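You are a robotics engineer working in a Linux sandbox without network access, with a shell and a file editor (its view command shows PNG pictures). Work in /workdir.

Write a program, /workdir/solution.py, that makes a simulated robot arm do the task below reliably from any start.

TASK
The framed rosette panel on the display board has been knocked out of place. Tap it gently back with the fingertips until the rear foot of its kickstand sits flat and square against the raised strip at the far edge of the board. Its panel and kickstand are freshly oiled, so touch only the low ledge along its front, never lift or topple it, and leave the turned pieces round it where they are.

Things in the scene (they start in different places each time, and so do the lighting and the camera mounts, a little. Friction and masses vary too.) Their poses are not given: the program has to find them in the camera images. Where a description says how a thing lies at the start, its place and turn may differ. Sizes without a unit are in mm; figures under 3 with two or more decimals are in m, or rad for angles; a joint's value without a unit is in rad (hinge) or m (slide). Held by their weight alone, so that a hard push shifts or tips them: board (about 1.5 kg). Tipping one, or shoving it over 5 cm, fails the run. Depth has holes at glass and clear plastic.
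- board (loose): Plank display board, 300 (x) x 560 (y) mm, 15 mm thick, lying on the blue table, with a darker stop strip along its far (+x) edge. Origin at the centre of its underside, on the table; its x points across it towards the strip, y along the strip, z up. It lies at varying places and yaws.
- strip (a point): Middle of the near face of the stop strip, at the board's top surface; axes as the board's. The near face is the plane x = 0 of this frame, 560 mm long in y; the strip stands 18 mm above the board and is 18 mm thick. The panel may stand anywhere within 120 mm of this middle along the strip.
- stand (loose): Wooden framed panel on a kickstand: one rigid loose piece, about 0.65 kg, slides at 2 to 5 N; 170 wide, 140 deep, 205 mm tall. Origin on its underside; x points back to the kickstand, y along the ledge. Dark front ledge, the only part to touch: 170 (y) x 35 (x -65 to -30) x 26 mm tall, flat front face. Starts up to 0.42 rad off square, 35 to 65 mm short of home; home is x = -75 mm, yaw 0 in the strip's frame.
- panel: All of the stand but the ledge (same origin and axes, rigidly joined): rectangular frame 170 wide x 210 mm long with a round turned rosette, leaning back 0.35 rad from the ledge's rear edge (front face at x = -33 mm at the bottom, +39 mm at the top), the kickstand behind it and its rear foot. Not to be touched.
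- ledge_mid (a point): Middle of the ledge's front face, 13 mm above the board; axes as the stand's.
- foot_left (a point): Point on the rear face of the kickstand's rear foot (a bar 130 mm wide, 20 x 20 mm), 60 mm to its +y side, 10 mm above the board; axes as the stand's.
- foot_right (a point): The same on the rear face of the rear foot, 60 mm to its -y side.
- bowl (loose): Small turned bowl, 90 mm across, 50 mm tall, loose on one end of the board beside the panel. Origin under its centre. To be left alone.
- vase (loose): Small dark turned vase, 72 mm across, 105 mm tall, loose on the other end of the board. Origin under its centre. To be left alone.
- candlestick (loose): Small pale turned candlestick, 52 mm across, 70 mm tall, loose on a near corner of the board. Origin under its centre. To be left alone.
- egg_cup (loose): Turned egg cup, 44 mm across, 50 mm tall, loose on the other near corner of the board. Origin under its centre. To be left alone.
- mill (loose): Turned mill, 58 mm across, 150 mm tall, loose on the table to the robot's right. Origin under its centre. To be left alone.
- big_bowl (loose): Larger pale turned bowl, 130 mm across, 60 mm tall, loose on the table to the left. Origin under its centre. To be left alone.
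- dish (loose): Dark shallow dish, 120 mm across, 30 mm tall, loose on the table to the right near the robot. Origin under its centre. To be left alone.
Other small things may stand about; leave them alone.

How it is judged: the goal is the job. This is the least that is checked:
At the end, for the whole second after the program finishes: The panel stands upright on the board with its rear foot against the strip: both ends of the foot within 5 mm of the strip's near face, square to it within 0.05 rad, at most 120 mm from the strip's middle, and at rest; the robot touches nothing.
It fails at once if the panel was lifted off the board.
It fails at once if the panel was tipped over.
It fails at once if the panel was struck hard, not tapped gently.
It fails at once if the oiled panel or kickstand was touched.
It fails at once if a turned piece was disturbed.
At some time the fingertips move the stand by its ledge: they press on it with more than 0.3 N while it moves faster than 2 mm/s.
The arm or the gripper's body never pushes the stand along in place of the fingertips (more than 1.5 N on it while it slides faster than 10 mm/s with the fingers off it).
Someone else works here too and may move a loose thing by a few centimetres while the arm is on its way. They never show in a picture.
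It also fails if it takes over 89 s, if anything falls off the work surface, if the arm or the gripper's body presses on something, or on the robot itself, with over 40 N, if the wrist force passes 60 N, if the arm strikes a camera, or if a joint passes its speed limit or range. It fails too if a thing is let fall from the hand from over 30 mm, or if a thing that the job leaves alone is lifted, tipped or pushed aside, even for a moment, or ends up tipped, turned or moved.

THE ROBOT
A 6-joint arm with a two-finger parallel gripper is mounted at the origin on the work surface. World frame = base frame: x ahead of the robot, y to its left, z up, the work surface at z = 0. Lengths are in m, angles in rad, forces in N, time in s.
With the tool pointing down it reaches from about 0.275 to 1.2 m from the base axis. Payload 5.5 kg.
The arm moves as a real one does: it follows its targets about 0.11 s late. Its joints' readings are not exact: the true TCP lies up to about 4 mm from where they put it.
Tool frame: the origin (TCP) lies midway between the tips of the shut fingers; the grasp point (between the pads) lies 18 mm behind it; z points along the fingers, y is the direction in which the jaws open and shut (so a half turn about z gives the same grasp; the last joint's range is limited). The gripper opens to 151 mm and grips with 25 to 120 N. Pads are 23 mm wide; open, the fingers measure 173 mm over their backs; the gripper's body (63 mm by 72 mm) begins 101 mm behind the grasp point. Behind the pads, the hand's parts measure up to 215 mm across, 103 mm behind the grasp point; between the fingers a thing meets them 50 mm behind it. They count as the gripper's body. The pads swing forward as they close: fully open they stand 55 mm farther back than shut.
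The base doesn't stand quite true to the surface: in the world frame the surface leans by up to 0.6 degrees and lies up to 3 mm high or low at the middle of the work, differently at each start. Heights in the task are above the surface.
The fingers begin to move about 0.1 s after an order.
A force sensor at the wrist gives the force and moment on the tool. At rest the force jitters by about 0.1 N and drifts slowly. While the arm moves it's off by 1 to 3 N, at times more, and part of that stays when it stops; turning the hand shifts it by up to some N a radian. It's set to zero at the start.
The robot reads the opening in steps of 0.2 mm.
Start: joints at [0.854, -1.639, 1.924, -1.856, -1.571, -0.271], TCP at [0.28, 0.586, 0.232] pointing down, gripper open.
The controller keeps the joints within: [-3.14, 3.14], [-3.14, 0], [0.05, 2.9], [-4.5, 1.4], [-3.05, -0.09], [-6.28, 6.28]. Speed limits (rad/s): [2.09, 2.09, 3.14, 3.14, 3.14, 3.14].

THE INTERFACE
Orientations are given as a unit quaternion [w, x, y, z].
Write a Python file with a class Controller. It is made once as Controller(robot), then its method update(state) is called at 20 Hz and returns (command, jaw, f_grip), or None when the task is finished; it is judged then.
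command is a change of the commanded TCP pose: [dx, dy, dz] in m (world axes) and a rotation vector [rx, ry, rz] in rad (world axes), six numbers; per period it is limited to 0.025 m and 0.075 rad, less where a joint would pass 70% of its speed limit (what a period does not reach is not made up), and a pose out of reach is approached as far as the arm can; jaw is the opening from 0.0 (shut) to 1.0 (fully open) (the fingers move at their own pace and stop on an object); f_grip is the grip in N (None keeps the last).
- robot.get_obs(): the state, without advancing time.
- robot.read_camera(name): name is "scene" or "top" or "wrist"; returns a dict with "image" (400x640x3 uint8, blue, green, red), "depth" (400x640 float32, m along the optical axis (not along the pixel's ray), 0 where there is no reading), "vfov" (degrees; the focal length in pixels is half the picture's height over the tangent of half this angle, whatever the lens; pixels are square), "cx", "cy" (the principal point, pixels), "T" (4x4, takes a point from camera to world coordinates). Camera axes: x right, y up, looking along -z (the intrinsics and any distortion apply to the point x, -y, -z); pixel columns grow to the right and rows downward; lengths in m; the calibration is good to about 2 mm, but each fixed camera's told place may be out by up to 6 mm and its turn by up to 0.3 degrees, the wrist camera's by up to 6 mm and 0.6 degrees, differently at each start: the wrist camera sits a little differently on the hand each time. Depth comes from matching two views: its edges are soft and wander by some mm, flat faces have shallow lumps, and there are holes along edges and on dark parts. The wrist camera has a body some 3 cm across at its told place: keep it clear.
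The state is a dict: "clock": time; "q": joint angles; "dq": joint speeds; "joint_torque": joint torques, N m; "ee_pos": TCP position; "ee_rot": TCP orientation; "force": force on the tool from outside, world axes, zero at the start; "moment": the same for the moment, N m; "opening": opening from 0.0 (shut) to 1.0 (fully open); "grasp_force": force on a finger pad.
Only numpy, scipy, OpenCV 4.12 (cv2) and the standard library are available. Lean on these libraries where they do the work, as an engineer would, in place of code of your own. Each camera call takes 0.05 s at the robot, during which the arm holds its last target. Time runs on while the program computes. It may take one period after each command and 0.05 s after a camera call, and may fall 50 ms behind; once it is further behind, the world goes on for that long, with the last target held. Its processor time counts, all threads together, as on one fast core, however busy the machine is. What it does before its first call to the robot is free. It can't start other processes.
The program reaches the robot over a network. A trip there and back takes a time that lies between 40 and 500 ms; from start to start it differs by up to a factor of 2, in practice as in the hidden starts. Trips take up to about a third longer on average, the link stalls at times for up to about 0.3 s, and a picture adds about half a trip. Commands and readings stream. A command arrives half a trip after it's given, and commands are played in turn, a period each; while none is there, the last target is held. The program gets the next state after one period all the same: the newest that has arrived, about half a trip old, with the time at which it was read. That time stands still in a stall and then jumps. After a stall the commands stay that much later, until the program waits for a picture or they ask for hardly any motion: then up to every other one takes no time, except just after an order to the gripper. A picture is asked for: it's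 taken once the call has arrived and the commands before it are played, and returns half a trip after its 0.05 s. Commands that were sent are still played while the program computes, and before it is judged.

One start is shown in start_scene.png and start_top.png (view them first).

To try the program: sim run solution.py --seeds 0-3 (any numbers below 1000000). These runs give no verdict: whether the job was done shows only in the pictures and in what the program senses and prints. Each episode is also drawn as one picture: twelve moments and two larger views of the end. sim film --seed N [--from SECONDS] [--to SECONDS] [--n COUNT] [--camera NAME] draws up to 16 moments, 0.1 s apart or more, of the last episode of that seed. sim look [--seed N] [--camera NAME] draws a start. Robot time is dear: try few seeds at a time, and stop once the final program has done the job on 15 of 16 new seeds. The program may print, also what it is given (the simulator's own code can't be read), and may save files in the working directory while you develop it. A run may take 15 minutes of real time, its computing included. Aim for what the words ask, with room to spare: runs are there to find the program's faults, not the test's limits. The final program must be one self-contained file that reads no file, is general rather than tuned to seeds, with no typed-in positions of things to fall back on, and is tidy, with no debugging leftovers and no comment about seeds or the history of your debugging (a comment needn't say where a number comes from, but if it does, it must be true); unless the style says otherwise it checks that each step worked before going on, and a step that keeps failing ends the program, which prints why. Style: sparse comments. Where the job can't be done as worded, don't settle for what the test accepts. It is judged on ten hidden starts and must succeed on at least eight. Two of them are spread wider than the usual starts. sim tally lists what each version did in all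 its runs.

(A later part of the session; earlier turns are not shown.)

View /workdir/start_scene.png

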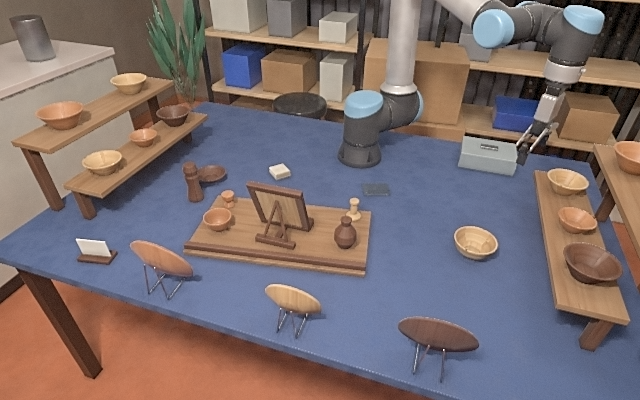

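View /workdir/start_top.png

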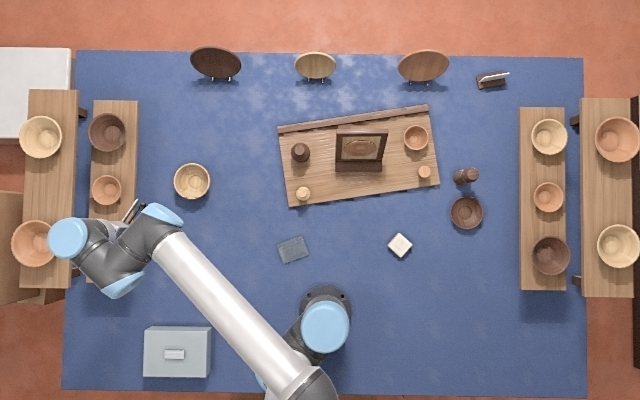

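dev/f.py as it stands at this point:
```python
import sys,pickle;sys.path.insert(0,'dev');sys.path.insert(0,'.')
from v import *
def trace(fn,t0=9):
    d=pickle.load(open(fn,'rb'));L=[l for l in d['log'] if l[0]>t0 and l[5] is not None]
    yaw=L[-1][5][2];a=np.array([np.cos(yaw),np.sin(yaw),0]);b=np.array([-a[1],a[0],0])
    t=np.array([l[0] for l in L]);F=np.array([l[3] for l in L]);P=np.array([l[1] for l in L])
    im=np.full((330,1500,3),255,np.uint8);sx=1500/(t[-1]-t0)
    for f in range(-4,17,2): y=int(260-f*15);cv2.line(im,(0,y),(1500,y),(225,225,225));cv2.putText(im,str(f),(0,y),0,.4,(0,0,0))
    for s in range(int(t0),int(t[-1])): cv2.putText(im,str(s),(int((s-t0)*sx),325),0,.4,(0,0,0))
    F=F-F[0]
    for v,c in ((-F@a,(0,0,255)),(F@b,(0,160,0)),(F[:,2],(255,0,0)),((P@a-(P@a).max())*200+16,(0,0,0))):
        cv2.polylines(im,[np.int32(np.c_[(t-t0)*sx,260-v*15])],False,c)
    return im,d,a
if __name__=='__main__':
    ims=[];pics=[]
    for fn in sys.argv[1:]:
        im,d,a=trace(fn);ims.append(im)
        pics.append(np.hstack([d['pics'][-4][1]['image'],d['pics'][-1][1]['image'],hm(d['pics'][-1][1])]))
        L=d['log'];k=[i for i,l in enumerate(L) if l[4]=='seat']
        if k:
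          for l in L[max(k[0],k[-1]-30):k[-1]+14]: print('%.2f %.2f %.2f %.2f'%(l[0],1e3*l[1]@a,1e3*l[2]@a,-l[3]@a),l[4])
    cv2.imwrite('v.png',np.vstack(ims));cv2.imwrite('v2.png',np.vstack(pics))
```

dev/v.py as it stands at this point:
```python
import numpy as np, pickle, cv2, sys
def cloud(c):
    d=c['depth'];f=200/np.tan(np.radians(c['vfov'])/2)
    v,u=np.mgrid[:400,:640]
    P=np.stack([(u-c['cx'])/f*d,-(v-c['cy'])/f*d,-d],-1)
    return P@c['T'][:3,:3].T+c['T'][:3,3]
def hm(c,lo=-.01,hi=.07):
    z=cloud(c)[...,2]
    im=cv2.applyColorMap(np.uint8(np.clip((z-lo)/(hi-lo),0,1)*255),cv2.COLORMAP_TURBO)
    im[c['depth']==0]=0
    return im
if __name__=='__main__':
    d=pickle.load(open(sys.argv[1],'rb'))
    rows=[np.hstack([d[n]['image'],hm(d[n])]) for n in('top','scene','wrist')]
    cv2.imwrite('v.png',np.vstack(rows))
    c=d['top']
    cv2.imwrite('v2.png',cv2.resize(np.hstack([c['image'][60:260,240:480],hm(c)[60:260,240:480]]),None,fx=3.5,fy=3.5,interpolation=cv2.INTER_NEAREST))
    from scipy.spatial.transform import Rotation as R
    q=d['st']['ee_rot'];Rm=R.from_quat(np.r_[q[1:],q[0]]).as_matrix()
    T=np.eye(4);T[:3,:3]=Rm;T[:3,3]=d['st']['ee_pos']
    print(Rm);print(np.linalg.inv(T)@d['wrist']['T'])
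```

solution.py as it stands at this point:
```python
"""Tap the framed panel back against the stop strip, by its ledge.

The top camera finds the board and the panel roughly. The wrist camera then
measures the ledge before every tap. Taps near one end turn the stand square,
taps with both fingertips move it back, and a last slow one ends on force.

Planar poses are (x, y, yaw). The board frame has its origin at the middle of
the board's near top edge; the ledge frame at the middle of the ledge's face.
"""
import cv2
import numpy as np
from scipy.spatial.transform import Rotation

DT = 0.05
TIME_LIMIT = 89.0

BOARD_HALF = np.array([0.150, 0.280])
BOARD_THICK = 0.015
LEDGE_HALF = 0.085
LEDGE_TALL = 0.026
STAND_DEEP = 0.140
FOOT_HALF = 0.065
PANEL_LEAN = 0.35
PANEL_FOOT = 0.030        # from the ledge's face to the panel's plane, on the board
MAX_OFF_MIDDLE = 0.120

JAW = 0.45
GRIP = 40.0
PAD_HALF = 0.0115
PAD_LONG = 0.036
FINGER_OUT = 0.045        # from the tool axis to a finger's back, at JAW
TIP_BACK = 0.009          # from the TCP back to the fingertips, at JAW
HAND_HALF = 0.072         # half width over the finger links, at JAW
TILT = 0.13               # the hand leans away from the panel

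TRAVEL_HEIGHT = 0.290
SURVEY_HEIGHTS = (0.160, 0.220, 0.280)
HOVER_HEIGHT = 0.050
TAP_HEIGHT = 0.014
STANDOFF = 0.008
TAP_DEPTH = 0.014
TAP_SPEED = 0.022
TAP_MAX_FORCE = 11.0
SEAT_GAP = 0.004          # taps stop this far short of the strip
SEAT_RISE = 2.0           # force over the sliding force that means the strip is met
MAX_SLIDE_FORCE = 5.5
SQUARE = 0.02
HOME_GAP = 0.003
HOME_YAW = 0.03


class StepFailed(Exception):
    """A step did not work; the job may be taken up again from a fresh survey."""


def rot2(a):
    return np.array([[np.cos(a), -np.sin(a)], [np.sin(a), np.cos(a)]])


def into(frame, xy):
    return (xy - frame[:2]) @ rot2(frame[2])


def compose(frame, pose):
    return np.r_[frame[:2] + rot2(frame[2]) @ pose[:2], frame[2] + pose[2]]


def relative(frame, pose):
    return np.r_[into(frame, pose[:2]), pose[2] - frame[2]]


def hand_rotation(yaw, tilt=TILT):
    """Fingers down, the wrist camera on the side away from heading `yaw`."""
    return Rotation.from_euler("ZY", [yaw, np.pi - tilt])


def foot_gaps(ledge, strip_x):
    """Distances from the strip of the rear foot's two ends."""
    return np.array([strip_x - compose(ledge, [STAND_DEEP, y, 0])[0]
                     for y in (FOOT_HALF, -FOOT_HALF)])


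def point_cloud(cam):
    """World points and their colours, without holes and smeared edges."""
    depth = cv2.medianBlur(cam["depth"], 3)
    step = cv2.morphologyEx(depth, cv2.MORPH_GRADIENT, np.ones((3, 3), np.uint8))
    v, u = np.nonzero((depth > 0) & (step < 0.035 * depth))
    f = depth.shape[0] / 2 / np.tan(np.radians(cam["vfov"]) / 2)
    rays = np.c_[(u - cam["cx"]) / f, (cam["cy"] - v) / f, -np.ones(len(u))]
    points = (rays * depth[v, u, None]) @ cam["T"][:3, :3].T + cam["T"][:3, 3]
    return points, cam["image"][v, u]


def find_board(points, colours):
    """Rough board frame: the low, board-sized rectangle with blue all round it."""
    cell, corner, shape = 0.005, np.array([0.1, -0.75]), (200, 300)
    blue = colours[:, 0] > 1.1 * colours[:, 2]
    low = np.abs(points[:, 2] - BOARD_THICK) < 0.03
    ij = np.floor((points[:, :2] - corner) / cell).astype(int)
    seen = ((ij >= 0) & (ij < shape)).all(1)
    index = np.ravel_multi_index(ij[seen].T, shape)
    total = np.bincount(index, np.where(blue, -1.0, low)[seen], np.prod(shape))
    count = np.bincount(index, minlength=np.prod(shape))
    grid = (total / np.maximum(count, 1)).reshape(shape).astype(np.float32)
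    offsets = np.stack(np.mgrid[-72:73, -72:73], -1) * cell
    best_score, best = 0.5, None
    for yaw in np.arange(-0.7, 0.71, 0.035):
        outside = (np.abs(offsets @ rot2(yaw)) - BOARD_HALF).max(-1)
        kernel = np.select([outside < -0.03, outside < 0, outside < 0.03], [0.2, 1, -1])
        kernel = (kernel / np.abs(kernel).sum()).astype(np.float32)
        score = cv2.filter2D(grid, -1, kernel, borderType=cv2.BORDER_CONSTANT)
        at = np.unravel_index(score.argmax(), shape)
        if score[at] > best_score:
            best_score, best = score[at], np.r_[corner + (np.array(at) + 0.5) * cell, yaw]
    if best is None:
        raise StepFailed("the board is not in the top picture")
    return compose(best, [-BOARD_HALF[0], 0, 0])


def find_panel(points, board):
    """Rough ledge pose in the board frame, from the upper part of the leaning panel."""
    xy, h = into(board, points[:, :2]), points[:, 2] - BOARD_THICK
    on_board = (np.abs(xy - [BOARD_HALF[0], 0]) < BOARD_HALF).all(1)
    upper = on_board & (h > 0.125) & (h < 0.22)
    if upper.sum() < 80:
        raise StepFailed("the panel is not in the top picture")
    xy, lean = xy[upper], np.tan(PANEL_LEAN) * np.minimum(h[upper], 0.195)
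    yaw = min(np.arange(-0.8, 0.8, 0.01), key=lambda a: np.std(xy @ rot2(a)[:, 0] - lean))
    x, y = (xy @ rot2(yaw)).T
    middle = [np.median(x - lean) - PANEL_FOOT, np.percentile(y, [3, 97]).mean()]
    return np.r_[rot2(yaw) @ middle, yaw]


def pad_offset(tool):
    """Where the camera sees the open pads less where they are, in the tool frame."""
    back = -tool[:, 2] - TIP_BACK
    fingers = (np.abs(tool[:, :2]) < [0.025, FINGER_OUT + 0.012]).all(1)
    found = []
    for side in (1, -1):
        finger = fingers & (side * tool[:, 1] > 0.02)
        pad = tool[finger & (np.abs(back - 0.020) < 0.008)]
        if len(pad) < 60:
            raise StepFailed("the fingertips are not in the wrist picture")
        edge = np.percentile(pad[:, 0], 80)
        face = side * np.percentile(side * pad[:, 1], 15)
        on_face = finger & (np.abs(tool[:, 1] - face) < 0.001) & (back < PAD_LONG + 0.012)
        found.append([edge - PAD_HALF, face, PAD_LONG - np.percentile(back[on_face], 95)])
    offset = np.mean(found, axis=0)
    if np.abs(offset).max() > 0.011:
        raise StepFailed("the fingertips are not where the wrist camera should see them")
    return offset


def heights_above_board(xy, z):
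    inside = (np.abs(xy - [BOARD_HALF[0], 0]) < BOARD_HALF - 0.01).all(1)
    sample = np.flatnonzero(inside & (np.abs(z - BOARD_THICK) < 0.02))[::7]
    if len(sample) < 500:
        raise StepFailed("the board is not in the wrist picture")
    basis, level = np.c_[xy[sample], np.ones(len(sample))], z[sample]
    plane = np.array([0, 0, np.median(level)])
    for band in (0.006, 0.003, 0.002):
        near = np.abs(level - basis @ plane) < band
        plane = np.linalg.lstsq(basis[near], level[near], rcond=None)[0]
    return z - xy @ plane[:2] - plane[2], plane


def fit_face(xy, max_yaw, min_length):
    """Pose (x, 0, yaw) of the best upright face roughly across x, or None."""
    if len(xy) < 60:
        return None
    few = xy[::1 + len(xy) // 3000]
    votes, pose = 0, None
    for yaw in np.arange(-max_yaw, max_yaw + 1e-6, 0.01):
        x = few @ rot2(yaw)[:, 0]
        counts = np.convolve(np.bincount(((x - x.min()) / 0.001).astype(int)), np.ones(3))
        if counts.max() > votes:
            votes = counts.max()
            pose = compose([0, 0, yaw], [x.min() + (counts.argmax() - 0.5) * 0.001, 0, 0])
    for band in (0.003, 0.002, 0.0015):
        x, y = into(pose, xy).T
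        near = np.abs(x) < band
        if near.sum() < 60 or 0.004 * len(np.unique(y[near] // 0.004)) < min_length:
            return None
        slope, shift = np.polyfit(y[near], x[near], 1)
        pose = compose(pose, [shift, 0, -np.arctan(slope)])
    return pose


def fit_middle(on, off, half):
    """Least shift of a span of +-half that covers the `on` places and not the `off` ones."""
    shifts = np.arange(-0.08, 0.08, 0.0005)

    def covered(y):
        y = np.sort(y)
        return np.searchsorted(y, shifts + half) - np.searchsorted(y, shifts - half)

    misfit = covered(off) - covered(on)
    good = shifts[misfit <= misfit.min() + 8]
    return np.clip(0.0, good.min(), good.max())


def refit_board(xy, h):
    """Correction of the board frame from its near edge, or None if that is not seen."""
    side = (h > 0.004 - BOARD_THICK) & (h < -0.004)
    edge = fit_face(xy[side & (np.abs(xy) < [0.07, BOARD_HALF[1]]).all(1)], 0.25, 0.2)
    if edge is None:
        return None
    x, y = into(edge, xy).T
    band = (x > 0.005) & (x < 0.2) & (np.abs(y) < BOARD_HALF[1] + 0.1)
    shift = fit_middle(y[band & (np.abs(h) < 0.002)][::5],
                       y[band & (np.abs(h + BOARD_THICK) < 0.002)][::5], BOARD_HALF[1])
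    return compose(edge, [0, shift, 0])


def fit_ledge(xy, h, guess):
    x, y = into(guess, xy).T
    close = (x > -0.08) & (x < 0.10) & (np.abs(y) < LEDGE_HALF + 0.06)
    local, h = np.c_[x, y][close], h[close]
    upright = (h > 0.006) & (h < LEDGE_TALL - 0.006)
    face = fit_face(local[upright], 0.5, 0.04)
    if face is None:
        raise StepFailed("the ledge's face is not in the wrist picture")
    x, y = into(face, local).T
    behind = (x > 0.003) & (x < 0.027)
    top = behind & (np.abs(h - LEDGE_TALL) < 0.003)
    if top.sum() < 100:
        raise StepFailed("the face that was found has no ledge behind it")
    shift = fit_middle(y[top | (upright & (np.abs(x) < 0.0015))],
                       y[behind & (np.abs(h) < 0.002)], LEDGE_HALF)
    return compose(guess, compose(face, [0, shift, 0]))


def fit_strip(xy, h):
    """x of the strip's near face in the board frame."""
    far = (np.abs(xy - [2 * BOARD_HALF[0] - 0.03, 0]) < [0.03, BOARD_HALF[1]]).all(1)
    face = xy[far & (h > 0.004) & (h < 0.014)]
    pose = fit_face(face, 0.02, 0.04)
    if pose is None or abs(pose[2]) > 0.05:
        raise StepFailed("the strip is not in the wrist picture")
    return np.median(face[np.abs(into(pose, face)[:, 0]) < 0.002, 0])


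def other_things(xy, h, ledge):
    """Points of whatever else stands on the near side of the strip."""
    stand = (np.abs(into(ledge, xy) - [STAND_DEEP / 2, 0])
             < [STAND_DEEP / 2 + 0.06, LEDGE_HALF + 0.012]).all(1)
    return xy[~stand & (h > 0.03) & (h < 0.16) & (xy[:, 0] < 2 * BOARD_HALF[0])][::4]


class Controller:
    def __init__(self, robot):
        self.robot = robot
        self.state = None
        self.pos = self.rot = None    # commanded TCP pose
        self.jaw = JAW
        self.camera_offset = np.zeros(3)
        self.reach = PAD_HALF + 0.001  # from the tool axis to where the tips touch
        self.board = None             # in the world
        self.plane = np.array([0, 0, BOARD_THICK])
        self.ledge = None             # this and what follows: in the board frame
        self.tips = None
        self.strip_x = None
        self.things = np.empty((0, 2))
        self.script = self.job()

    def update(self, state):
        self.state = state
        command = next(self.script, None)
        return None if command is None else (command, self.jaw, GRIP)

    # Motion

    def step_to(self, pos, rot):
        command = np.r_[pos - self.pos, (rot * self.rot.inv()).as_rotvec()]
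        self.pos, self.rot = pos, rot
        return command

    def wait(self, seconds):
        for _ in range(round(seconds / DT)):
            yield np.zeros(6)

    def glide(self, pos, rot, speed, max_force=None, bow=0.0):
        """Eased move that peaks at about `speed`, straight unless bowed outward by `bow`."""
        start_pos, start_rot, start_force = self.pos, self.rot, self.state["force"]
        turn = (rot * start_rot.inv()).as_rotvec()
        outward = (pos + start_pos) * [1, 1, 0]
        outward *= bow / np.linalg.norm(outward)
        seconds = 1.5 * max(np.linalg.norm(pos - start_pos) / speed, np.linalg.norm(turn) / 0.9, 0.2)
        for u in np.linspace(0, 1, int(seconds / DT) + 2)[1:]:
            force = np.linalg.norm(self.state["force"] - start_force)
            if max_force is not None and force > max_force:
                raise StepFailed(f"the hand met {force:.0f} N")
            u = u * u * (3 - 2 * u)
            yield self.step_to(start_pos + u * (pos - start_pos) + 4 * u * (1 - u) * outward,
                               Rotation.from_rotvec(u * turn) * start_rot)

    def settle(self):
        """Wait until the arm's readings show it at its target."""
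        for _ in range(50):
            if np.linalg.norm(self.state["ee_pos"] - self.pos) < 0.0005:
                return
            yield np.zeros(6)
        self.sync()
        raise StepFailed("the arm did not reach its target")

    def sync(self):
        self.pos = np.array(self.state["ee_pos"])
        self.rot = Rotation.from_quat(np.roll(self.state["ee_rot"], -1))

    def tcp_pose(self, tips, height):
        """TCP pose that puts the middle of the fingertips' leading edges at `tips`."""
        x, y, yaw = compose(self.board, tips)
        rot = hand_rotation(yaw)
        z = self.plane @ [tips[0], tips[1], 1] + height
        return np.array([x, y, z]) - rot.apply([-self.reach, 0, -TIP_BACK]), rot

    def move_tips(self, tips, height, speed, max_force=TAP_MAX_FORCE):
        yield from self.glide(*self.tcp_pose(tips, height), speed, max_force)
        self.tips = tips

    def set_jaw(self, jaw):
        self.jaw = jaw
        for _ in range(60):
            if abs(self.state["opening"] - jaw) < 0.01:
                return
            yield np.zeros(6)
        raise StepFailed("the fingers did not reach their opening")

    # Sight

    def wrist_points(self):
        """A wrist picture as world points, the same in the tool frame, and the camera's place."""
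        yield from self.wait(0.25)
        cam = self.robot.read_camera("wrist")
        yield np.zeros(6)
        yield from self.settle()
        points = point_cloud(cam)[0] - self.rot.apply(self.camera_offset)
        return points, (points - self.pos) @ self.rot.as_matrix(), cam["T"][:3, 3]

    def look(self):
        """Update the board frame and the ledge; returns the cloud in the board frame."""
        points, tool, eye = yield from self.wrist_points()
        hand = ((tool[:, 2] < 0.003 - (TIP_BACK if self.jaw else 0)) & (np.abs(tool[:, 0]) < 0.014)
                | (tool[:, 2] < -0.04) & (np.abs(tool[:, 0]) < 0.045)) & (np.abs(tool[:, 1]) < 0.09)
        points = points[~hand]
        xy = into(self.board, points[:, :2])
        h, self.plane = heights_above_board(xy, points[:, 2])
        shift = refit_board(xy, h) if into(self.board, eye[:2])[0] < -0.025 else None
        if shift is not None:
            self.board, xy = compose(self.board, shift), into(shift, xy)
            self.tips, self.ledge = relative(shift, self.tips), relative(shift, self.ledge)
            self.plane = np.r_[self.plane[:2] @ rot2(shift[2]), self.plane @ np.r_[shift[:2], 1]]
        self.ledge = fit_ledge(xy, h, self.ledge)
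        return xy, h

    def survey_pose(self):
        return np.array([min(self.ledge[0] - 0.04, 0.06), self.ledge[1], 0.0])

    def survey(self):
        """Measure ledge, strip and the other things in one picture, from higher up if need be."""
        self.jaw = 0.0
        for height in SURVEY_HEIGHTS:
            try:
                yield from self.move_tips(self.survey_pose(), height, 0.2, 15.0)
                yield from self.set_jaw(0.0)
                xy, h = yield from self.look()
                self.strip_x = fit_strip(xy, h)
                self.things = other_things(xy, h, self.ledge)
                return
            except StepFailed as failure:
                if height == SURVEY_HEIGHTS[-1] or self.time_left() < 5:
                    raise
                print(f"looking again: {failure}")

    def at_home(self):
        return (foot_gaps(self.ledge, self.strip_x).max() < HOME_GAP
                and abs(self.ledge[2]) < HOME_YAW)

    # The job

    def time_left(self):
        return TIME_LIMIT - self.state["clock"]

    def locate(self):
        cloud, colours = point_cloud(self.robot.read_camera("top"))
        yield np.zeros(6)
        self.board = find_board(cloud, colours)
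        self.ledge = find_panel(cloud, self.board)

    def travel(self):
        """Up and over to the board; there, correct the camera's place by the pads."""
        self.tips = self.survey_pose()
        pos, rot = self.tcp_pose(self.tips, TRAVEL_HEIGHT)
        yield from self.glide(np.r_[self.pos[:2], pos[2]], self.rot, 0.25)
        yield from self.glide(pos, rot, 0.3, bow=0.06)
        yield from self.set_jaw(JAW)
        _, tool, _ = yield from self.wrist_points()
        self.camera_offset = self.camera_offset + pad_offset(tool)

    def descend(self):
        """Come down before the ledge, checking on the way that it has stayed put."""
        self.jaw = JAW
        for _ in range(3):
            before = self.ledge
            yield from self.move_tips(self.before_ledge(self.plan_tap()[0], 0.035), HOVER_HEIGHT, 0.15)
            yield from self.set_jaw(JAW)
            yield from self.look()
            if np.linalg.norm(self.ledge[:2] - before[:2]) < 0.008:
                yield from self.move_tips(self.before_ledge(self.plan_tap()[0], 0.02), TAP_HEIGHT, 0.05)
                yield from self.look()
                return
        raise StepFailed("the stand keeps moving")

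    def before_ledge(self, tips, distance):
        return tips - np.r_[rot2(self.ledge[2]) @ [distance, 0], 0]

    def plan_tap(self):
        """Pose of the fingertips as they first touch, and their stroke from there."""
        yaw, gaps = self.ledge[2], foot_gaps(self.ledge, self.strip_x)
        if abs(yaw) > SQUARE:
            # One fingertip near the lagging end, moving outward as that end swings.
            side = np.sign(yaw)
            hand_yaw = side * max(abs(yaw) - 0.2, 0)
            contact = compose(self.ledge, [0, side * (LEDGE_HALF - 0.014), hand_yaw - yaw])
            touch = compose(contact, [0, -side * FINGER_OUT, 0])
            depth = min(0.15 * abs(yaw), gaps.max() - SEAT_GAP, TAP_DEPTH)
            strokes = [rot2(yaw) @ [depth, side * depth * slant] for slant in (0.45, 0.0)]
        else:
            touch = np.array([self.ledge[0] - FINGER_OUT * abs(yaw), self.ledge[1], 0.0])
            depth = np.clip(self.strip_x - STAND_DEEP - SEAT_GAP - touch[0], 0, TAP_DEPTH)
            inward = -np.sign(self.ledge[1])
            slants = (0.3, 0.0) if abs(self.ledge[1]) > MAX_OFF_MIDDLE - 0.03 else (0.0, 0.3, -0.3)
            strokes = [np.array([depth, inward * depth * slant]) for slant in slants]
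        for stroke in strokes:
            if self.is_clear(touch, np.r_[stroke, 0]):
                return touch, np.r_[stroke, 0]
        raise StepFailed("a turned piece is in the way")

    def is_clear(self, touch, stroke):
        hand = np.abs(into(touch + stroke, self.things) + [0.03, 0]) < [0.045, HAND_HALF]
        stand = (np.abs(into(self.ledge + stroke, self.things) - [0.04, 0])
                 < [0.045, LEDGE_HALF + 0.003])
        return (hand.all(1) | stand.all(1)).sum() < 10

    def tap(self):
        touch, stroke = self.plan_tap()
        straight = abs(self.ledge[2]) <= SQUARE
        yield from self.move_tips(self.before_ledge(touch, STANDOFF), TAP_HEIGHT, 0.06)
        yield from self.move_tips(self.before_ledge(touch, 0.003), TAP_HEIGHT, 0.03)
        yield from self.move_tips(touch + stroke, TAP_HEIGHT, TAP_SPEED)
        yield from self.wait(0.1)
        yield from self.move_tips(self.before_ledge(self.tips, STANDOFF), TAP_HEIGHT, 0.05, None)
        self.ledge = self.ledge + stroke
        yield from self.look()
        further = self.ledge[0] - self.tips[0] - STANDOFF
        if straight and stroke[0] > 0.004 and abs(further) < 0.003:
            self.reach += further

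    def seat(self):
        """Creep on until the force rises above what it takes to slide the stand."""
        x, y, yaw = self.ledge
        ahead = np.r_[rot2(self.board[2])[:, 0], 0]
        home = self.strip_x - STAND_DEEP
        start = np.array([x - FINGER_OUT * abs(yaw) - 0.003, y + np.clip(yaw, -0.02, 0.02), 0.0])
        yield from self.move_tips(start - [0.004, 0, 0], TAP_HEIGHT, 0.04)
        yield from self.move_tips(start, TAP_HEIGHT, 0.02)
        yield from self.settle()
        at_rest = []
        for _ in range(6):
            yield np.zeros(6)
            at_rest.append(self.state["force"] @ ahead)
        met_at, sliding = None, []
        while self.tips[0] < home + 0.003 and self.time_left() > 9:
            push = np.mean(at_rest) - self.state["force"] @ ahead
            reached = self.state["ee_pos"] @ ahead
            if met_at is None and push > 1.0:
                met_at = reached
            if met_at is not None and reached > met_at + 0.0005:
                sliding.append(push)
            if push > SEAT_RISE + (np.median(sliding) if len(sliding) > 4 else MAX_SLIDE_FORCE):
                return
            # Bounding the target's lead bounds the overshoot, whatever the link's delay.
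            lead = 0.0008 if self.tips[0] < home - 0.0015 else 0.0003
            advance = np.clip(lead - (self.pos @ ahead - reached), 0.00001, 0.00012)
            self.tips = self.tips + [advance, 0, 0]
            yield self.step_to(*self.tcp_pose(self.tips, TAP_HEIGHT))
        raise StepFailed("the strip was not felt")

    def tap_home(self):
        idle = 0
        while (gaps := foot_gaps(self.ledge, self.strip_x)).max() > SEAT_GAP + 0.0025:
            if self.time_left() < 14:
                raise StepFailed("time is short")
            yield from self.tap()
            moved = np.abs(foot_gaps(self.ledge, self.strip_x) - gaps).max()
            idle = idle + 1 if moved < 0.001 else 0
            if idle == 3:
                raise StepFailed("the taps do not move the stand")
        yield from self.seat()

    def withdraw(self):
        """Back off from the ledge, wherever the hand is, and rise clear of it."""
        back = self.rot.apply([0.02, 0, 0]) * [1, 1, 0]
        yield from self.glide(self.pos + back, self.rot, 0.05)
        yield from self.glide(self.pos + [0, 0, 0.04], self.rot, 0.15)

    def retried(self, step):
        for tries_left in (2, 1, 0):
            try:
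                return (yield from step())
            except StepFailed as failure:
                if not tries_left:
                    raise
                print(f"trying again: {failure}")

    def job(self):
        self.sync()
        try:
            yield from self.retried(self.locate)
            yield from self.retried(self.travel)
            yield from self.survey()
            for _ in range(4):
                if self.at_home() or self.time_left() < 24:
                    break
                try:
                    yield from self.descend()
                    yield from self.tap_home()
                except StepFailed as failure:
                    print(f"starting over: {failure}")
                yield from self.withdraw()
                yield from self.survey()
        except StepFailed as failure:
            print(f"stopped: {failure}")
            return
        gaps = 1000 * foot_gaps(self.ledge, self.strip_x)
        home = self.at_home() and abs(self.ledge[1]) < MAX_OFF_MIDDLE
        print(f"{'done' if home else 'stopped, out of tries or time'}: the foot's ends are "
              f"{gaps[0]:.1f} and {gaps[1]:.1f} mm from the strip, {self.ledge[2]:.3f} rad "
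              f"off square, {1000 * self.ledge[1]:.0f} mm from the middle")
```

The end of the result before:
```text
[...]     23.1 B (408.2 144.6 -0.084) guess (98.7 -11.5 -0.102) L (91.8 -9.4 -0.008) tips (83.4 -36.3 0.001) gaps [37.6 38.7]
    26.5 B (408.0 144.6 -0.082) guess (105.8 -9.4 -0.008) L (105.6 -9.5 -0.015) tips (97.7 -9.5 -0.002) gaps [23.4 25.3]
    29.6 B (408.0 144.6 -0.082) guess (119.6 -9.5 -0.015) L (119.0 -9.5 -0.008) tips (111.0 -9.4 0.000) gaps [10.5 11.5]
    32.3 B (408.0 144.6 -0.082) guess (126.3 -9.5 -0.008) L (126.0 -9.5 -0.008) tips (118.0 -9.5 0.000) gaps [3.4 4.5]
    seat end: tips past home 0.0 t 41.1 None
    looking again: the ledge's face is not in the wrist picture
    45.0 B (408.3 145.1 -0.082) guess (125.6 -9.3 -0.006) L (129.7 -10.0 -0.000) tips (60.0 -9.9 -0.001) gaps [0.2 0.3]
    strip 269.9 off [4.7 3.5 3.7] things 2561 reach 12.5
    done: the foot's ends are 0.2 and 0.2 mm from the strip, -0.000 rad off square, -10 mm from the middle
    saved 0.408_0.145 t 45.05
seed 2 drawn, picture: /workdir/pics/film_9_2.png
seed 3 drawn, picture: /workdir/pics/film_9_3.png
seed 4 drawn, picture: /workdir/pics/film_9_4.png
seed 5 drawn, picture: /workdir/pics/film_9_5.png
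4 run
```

```bash
cd /workdir; python3 dev/f.py data/r_0.408_0.145.pkl data/r_0.452_-0.044.pkl >/dev/null; python3 - <<'E'
import sys,pickle;sys.path.insert(0,'dev')
from v import *
d=pickle.load(open('data/r_0.408_0.145.pkl','rb'))
cv2.imwrite('v2.png',np.vstack([np.hstack([d['pics'][i][1]['image'],hm(d['pics'][i][1])]) for i in (2,-2,-1)]))
E
```

View /workdir/v2.png

View /workdir/v.png

View /workdir/pics/film_9_5.png

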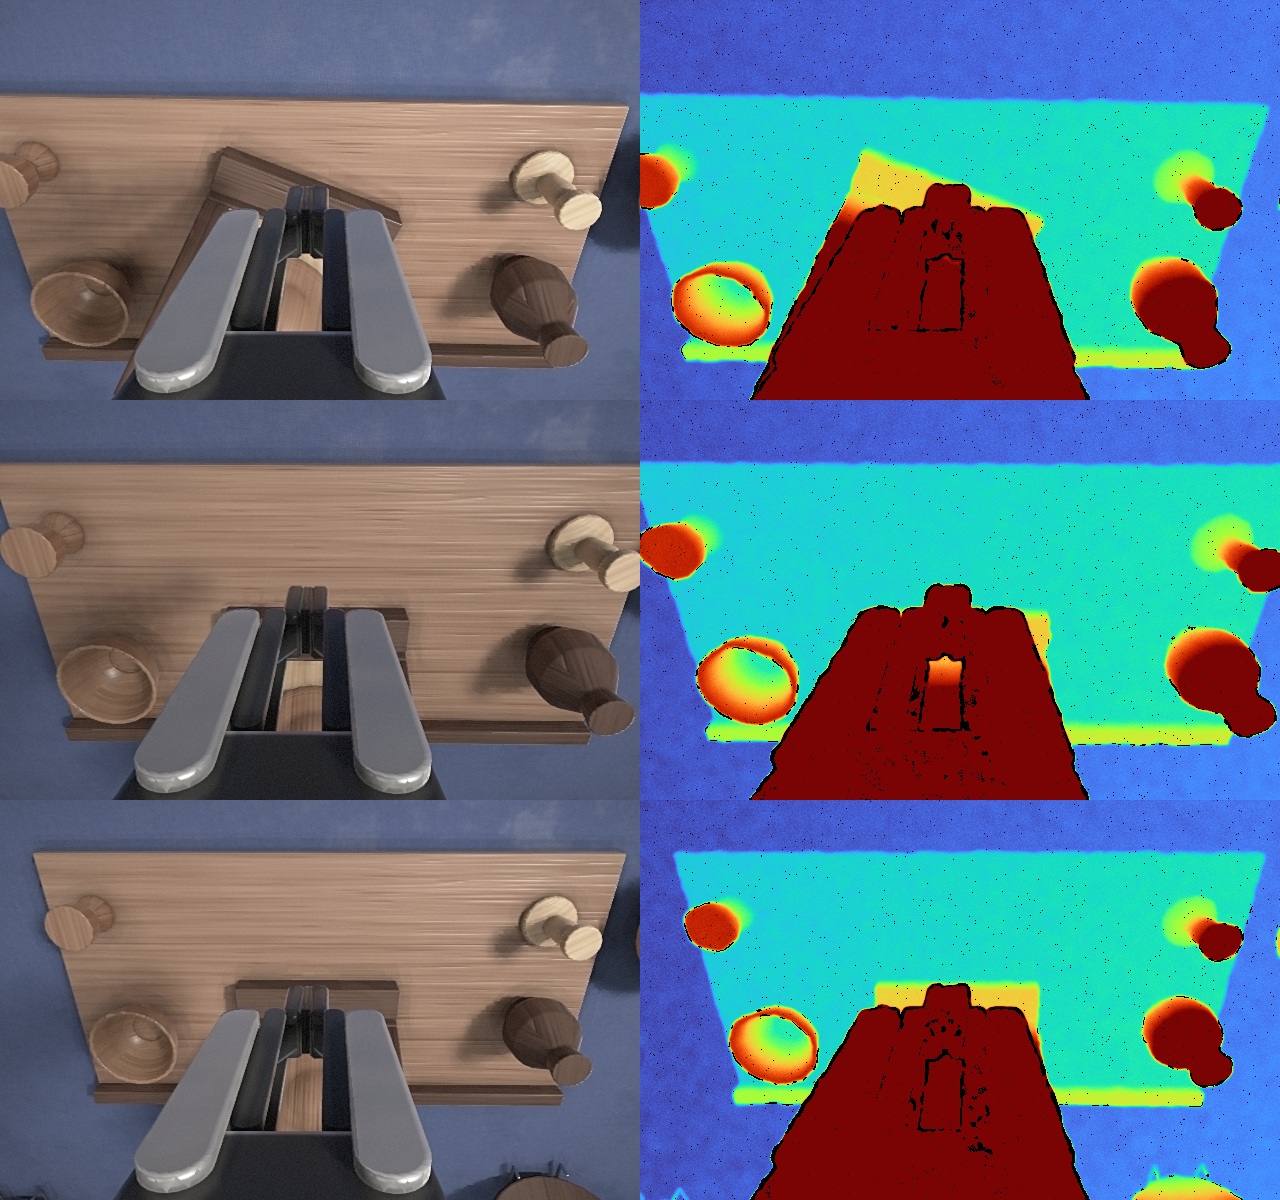

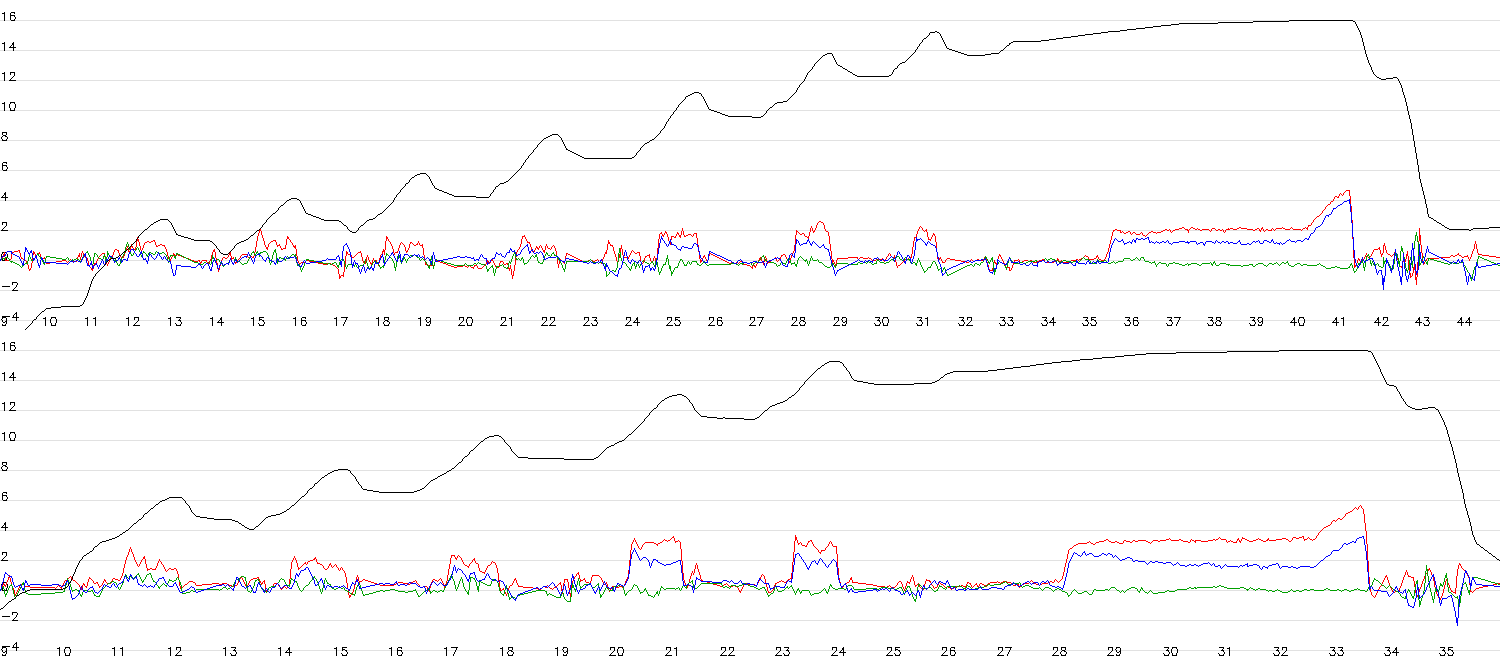

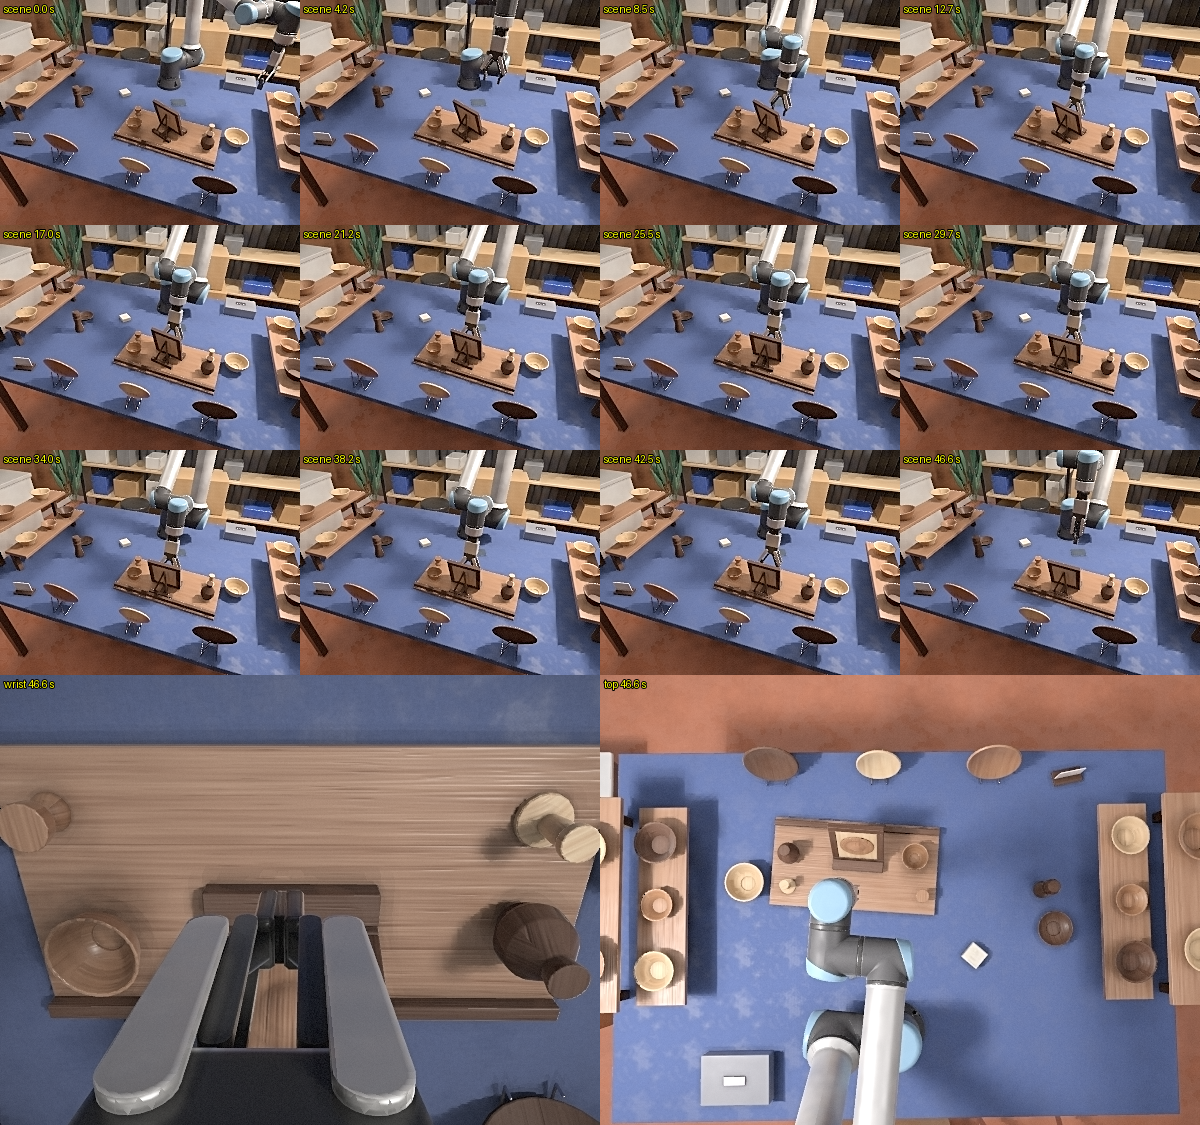

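```bash
cd /workdir; python3 - <<'E'
s=open('solution.py').read()
def rep(a,b):
    global s
    assert s.count(a)==1,a
    s=s.replace(a,b)
rep("(0.160, 0.220, 0.280)","(0.210, 0.260, 0.310)")
rep("        self.board = None             # in","        self.yaw_trim = 0.0\n        self.board = None             # in")
rep("        self.reach = PAD_HALF + 0.001  # from the tool axis to where the tips touch","        self.reach = 0.0125           # from the tool axis to where the tips touch")
rep("rot = hand_rotation(yaw)","rot = hand_rotation(yaw + self.yaw_trim)")
rep("def hand_rotation(yaw, tilt=TILT):","def hand_rotation(yaw):")
rep("np.pi - tilt","np.pi - TILT")
rep('''        further = self.ledge[0] - self.tips[0] - STANDOFF
        if straight and stroke[0] > 0.004 and abs(further) < 0.003:
            self.reach += further
''','''        # A straight tap leaves the ledge where the fingertips truly were.
        further = self.ledge[0] - self.tips[0] - STANDOFF
        if straight and stroke[0] > 0.004 and abs(further) < 0.003:
            self.reach += further
            self.yaw_trim = np.clip(self.yaw_trim - 0.5 * self.ledge[2], -0.02, 0.02)
''')
rep('''                if self.at_home() or self.time_left() < 24:
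                    break
                try:''','''                try:''')
rep('''                yield from self.withdraw()
                yield from self.survey()
''','''                yield from self.withdraw()
                yield from self.survey()
                if self.at_home() or self.time_left() < 24:
                    break
''')
rep('print(f"starting over: {failure}")','print(f"backing off: {failure}")')
rep('''            yield from self.move_tips(self.before_ledge(self.plan_tap()[0], 0.035), HOVER_HEIGHT, 0.15)
''','''            touch, _ = self.plan_tap()
            yield from self.move_tips(self.before_ledge(touch, 0.035), HOVER_HEIGHT, 0.15)
''')
rep('''                yield from self.move_tips(self.before_ledge(self.plan_tap()[0], 0.02), TAP_HEIGHT, 0.05)
''','''                touch, _ = self.plan_tap()
                yield from self.move_tips(self.before_ledge(touch, 0.025), TAP_HEIGHT, 0.04)
''')
rep('''            before = self.ledge
''','''            before = compose(self.board, self.ledge)
''')
rep("np.linalg.norm(self.ledge[:2] - before[:2]) < 0.008","np.linalg.norm((compose(self.board, self.ledge) - before)[:2]) < 0.008")
open('solution.py','w').write(s)
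E
cat >> dev/patch.py <<'E'
    def is_clear(s,touch,stroke):
        hand = np.abs(into(touch + stroke, s.things) + [0.03, 0]) < [0.045, HAND_HALF]
        stand = (np.abs(into(s.ledge + stroke, s.things) - [0.04, 0]) < [0.045, LEDGE_HALF + 0.003])
        n=(hand.all(1)|stand.all(1)).sum()
        if n: print('   near points',n)
        return super().is_clear(touch,stroke)
E
cat > dev/inject.py <<'E'
_D=Controller
class Controller(_D):
    n=0
    def locate(s):
        yield from super().locate()
        s.rng=np.random.default_rng(int(abs(s.board[1])*1e5))
        a,b=s.rng.uniform(0,6.28,2)
        s.board=s.board+[.03*np.cos(a),.03*np.sin(a),.06]
        print('inject board',np.cos(a),np.sin(a))
    def survey(s):
        yield from super().survey()
        s.n+=1
        if s.n==1:
            a=s.rng.uniform(0,6.28);d=np.array([.035*np.cos(a),.035*np.sin(a),s.rng.uniform(-.15,.15)]);s.ledge=s.ledge+d;print('inject ledge',d)
E
cat solution.py dev/patch.py dev/inject.py > dev/run2.py; sim run dev/run2.py --seeds 11-13
```

```text
seed 11: ran (43.79 s, 0.14 s of it while the program computed)
  peaks (forces smoothed over 0.04 s; joint_speed as a share of its limit): {'wrist_N': 4.84, 'joint_speed': 0.44}
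  printed:
    inject board 0.8866619495214855 -0.46241819522025596
    6.2 B (340.7 65.0 -0.168) guess (75.2 42.3 -0.320) L (71.8 46.4 -0.312) tips (50.1 36.7 0.053) gaps None
    strip 269.4 off [-4.2  4.6  1.8] things 2588 reach 12.5
    inject ledge [ 0.00472073 -0.03468018 -0.05201851]
    8.6 B (340.0 65.1 -0.170) guess (76.5 11.7 -0.364) L (71.7 45.6 -0.311) tips (26.5 2.2 -0.161) gaps [44.5 84.2]
    9.6 B (340.1 65.1 -0.170) guess (71.7 45.6 -0.311) L (71.9 45.5 -0.309) tips (21.7 33.4 -0.111) gaps [44.3 83.8]
    11.7 B (339.9 65.1 -0.170) guess (71.9 45.5 -0.309) L (71.8 45.6 -0.308) tips (31.5 30.2 -0.109) gaps [44.4 83.9]
    14.8 B (339.9 65.1 -0.170) guess (83.2 35.3 -0.308) L (76.8 37.3 -0.212) tips (58.9 14.9 -0.107) gaps [42.  69.3]
    17.9 B (340.0 65.1 -0.170) guess (89.2 28.2 -0.212) L (82.5 30.0 -0.111) tips (66.9 5.5 -0.012) gaps [40.5 54.8]
    21.0 B (340.2 65.0 -0.170) guess (95.8 22.2 -0.111) L (89.0 23.8 -0.012) tips (79.8 -2.5 0.000) gaps [39.5 41.2]
    24.4 B (340.1 65.1 -0.169) guess (103.0 23.8 -0.012) L (102.8 23.6 0.004) tips (94.6 23.7 -0.002) gaps [26.8 26.3]
    27.3 B (340.1 65.1 -0.169) guess (116.8 23.6 0.004) L (116.8 23.6 0.002) tips (108.7 23.5 0.000) gaps [12.7 12.4]
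    30.0 B (340.1 65.1 -0.169) guess (125.5 23.6 0.002) L (125.2 23.6 -0.005) tips (117.4 23.5 0.000) gaps [3.9 4.5]
    seat end: tips past home 0.5 t 39.3 None
    42.3 B (340.9 65.4 -0.169) guess (125.2 23.6 -0.005) L (129.5 24.5 0.000) tips (59.3 23.1 0.000) gaps [-0.1 -0.1]
    strip 269.5 off [-4.2  4.6  1.8] things 2640 reach 12.7
    done: the foot's ends are 0.1 and 0.0 mm from the strip, 0.000 rad off square, 25 mm from the middle
    saved 0.341_0.065 t 42.2833
seed 12: ran (42.79 s, 0.13 s of it while the program computed)
  peaks (forces smoothed over 0.04 s; joint_speed as a share of its limit): {'wrist_N': 6.9, 'joint_speed': 0.41}
  printed:
    inject board 0.971848473819364 -0.23560675698072203
    6.0 B (341.5 129.4 -0.121) guess (81.0 11.0 -0.370) L (78.4 5.2 -0.318) tips (66.3 13.9 0.076) gaps None
    strip 269.5 off [ 2.8  1.2 -3. ] things 2748 reach 12.5
    inject ledge [0.01901527 0.029384   0.10148576]
    8.1 B (340.7 129.5 -0.120) guess (97.4 34.6 -0.216) L (78.3 5.8 -0.324) tips (49.5 17.7 -0.017) gaps [37.8 79.2]
    9.1 B (340.9 129.5 -0.120) guess (78.3 5.8 -0.324) L (78.2 5.8 -0.328) tips (27.9 -5.8 -0.123) gaps [37.8 79.7]
    11.0 B (340.7 129.5 -0.120) guess (78.2 5.8 -0.328) L (78.2 5.8 -0.322) tips (37.6 -8.8 -0.128) gaps [38.  79.2]
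    14.2 B (340.8 129.5 -0.120) guess (89.4 -4.6 -0.322) L (82.6 -3.0 -0.230) tips (64.8 -24.7 -0.122) gaps [35.8 65.4]
    17.1 B (340.8 129.5 -0.121) guess (94.8 -12.3 -0.230) L (87.7 -10.2 -0.133) tips (72.1 -34.6 -0.029) gaps [34.5 51.7]
    20.1 B (341.0 129.5 -0.121) guess (100.7 -18.3 -0.133) L (93.7 -16.1 -0.039) tips (83.2 -42.7 -0.000) gaps [33.4 38.4]
    22.5 B (341.0 129.5 -0.121) guess (99.4 -18.9 -0.039) L (96.9 -18.3 -0.001) tips (88.8 -44.5 0.001) gaps [32.6 32.7]
    25.8 B (340.9 129.5 -0.120) guess (110.9 -18.3 -0.001) L (111.1 -18.4 -0.008) tips (102.9 -18.4 -0.001) gaps [17.9 19. ]
    28.8 B (340.9 129.5 -0.120) guess (125.1 -18.4 -0.008) L (124.8 -18.4 -0.002) tips (116.7 -18.4 0.000) gaps [4.6 4.8]
    seat end: tips past home 0.5 t 38.4 None
    41.3 B (341.5 129.4 -0.121) guess (124.8 -18.4 -0.002) L (129.7 -18.2 0.004) tips (59.4 -18.4 0.001) gaps [ 0.1 -0.4]
    strip 269.9 off [ 2.8  1.2 -3. ] things 2744 reach 12.7
    done: the foot's ends are 0.5 and -0.0 mm from the strip, 0.004 rad off square, -18 mm from the middle
    saved 0.341_0.129 t 41.3167
seed 13: ran (51.05 s, 0.13 s of it while the program computed)
  peaks (forces smoothed over 0.04 s; joint_speed as a share of its limit): {'wrist_N': 7.27, 'joint_speed': 0.38}
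  printed:
    inject board -0.9716810076628437 0.23629646494884482
    6.6 B (345.0 149.6 -0.088) guess (77.8 56.1 -0.470) L (73.2 47.0 -0.419) tips (11.6 62.4 0.078) gaps None
    strip 270.2 off [ 1.1  5.2 -2.5] things 2611 reach 12.5
    inject ledge [ 0.0301677  -0.0177457  -0.10088682]
    9.1 B (345.3 149.6 -0.088) guess (103.4 29.2 -0.520) L (72.4 43.3 -0.419) tips (51.5 27.7 -0.320) gaps [43.5 96.3]
    10.2 B (345.2 149.6 -0.087) guess (72.4 43.3 -0.419) L (72.2 43.4 -0.412) tips (21.5 36.6 -0.220) gaps [43.7 95.8]
    12.5 B (345.5 149.6 -0.087) guess (72.2 43.4 -0.412) L (72.6 43.6 -0.421) tips (30.1 32.3 -0.212) gaps [43.2 96.4]
    15.8 B (345.5 149.6 -0.087) guess (82.8 32.2 -0.421) L (76.5 35.9 -0.326) tips (56.4 14.5 -0.221) gaps [40.3 81.9]
    18.9 B (345.6 149.6 -0.088) guess (87.7 25.5 -0.326) L (81.3 29.0 -0.230) tips (63.0 5.4 -0.126) gaps [37.8 67.5]
    22.2 B (345.5 149.6 -0.087) guess (93.4 19.7 -0.230) L (86.6 22.2 -0.134) tips (70.8 -2.6 -0.030) gaps [36.2 53.5]
    25.3 B (345.6 149.6 -0.088) guess (99.7 14.1 -0.134) L (92.6 15.8 -0.038) tips (82.2 -10.2 0.000) gaps [35.2 40.2]
    27.9 B (345.5 149.6 -0.087) guess (98.3 13.0 -0.038) L (95.7 14.0 0.001) tips (87.7 -12.6 -0.000) gaps [34.6 34.5]
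    31.4 B (345.5 149.6 -0.088) guess (109.7 14.0 0.001) L (109.6 14.1 0.001) tips (101.6 14.1 0.001) gaps [20.7 20.5]
    34.5 B (345.5 149.6 -0.088) guess (123.6 14.1 0.001) L (123.5 14.1 -0.001) tips (115.6 14.1 0.000) gaps [6.6 6.7]
    36.8 B (345.5 149.6 -0.088) guess (126.2 14.1 -0.001) L (126.3 14.1 -0.001) tips (118.2 14.1 0.000) gaps [3.9 4. ]
    seat end: tips past home 0.1 t 46.4 None
    49.5 B (344.3 143.7 -0.089) guess (126.3 14.1 -0.001) L (130.2 20.2 0.003) tips (60.7 20.1 0.001) gaps [ 0.2 -0.1]
    strip 270.4 off [ 1.1  5.2 -2.5] things 2919 reach 12.5
    done: the foot's ends are 0.5 and 0.1 mm from the strip, 0.003 rad off square, 20 mm from the middle
    saved 0.344_0.144 t 49.5083
seed 11 drawn, picture: /workdir/pics/film_12_11.png
seed 12 drawn, picture: /workdir/pics/film_12_12.png
seed 13 drawn, picture: /workdir/pics/film_12_13.png
3 run
```

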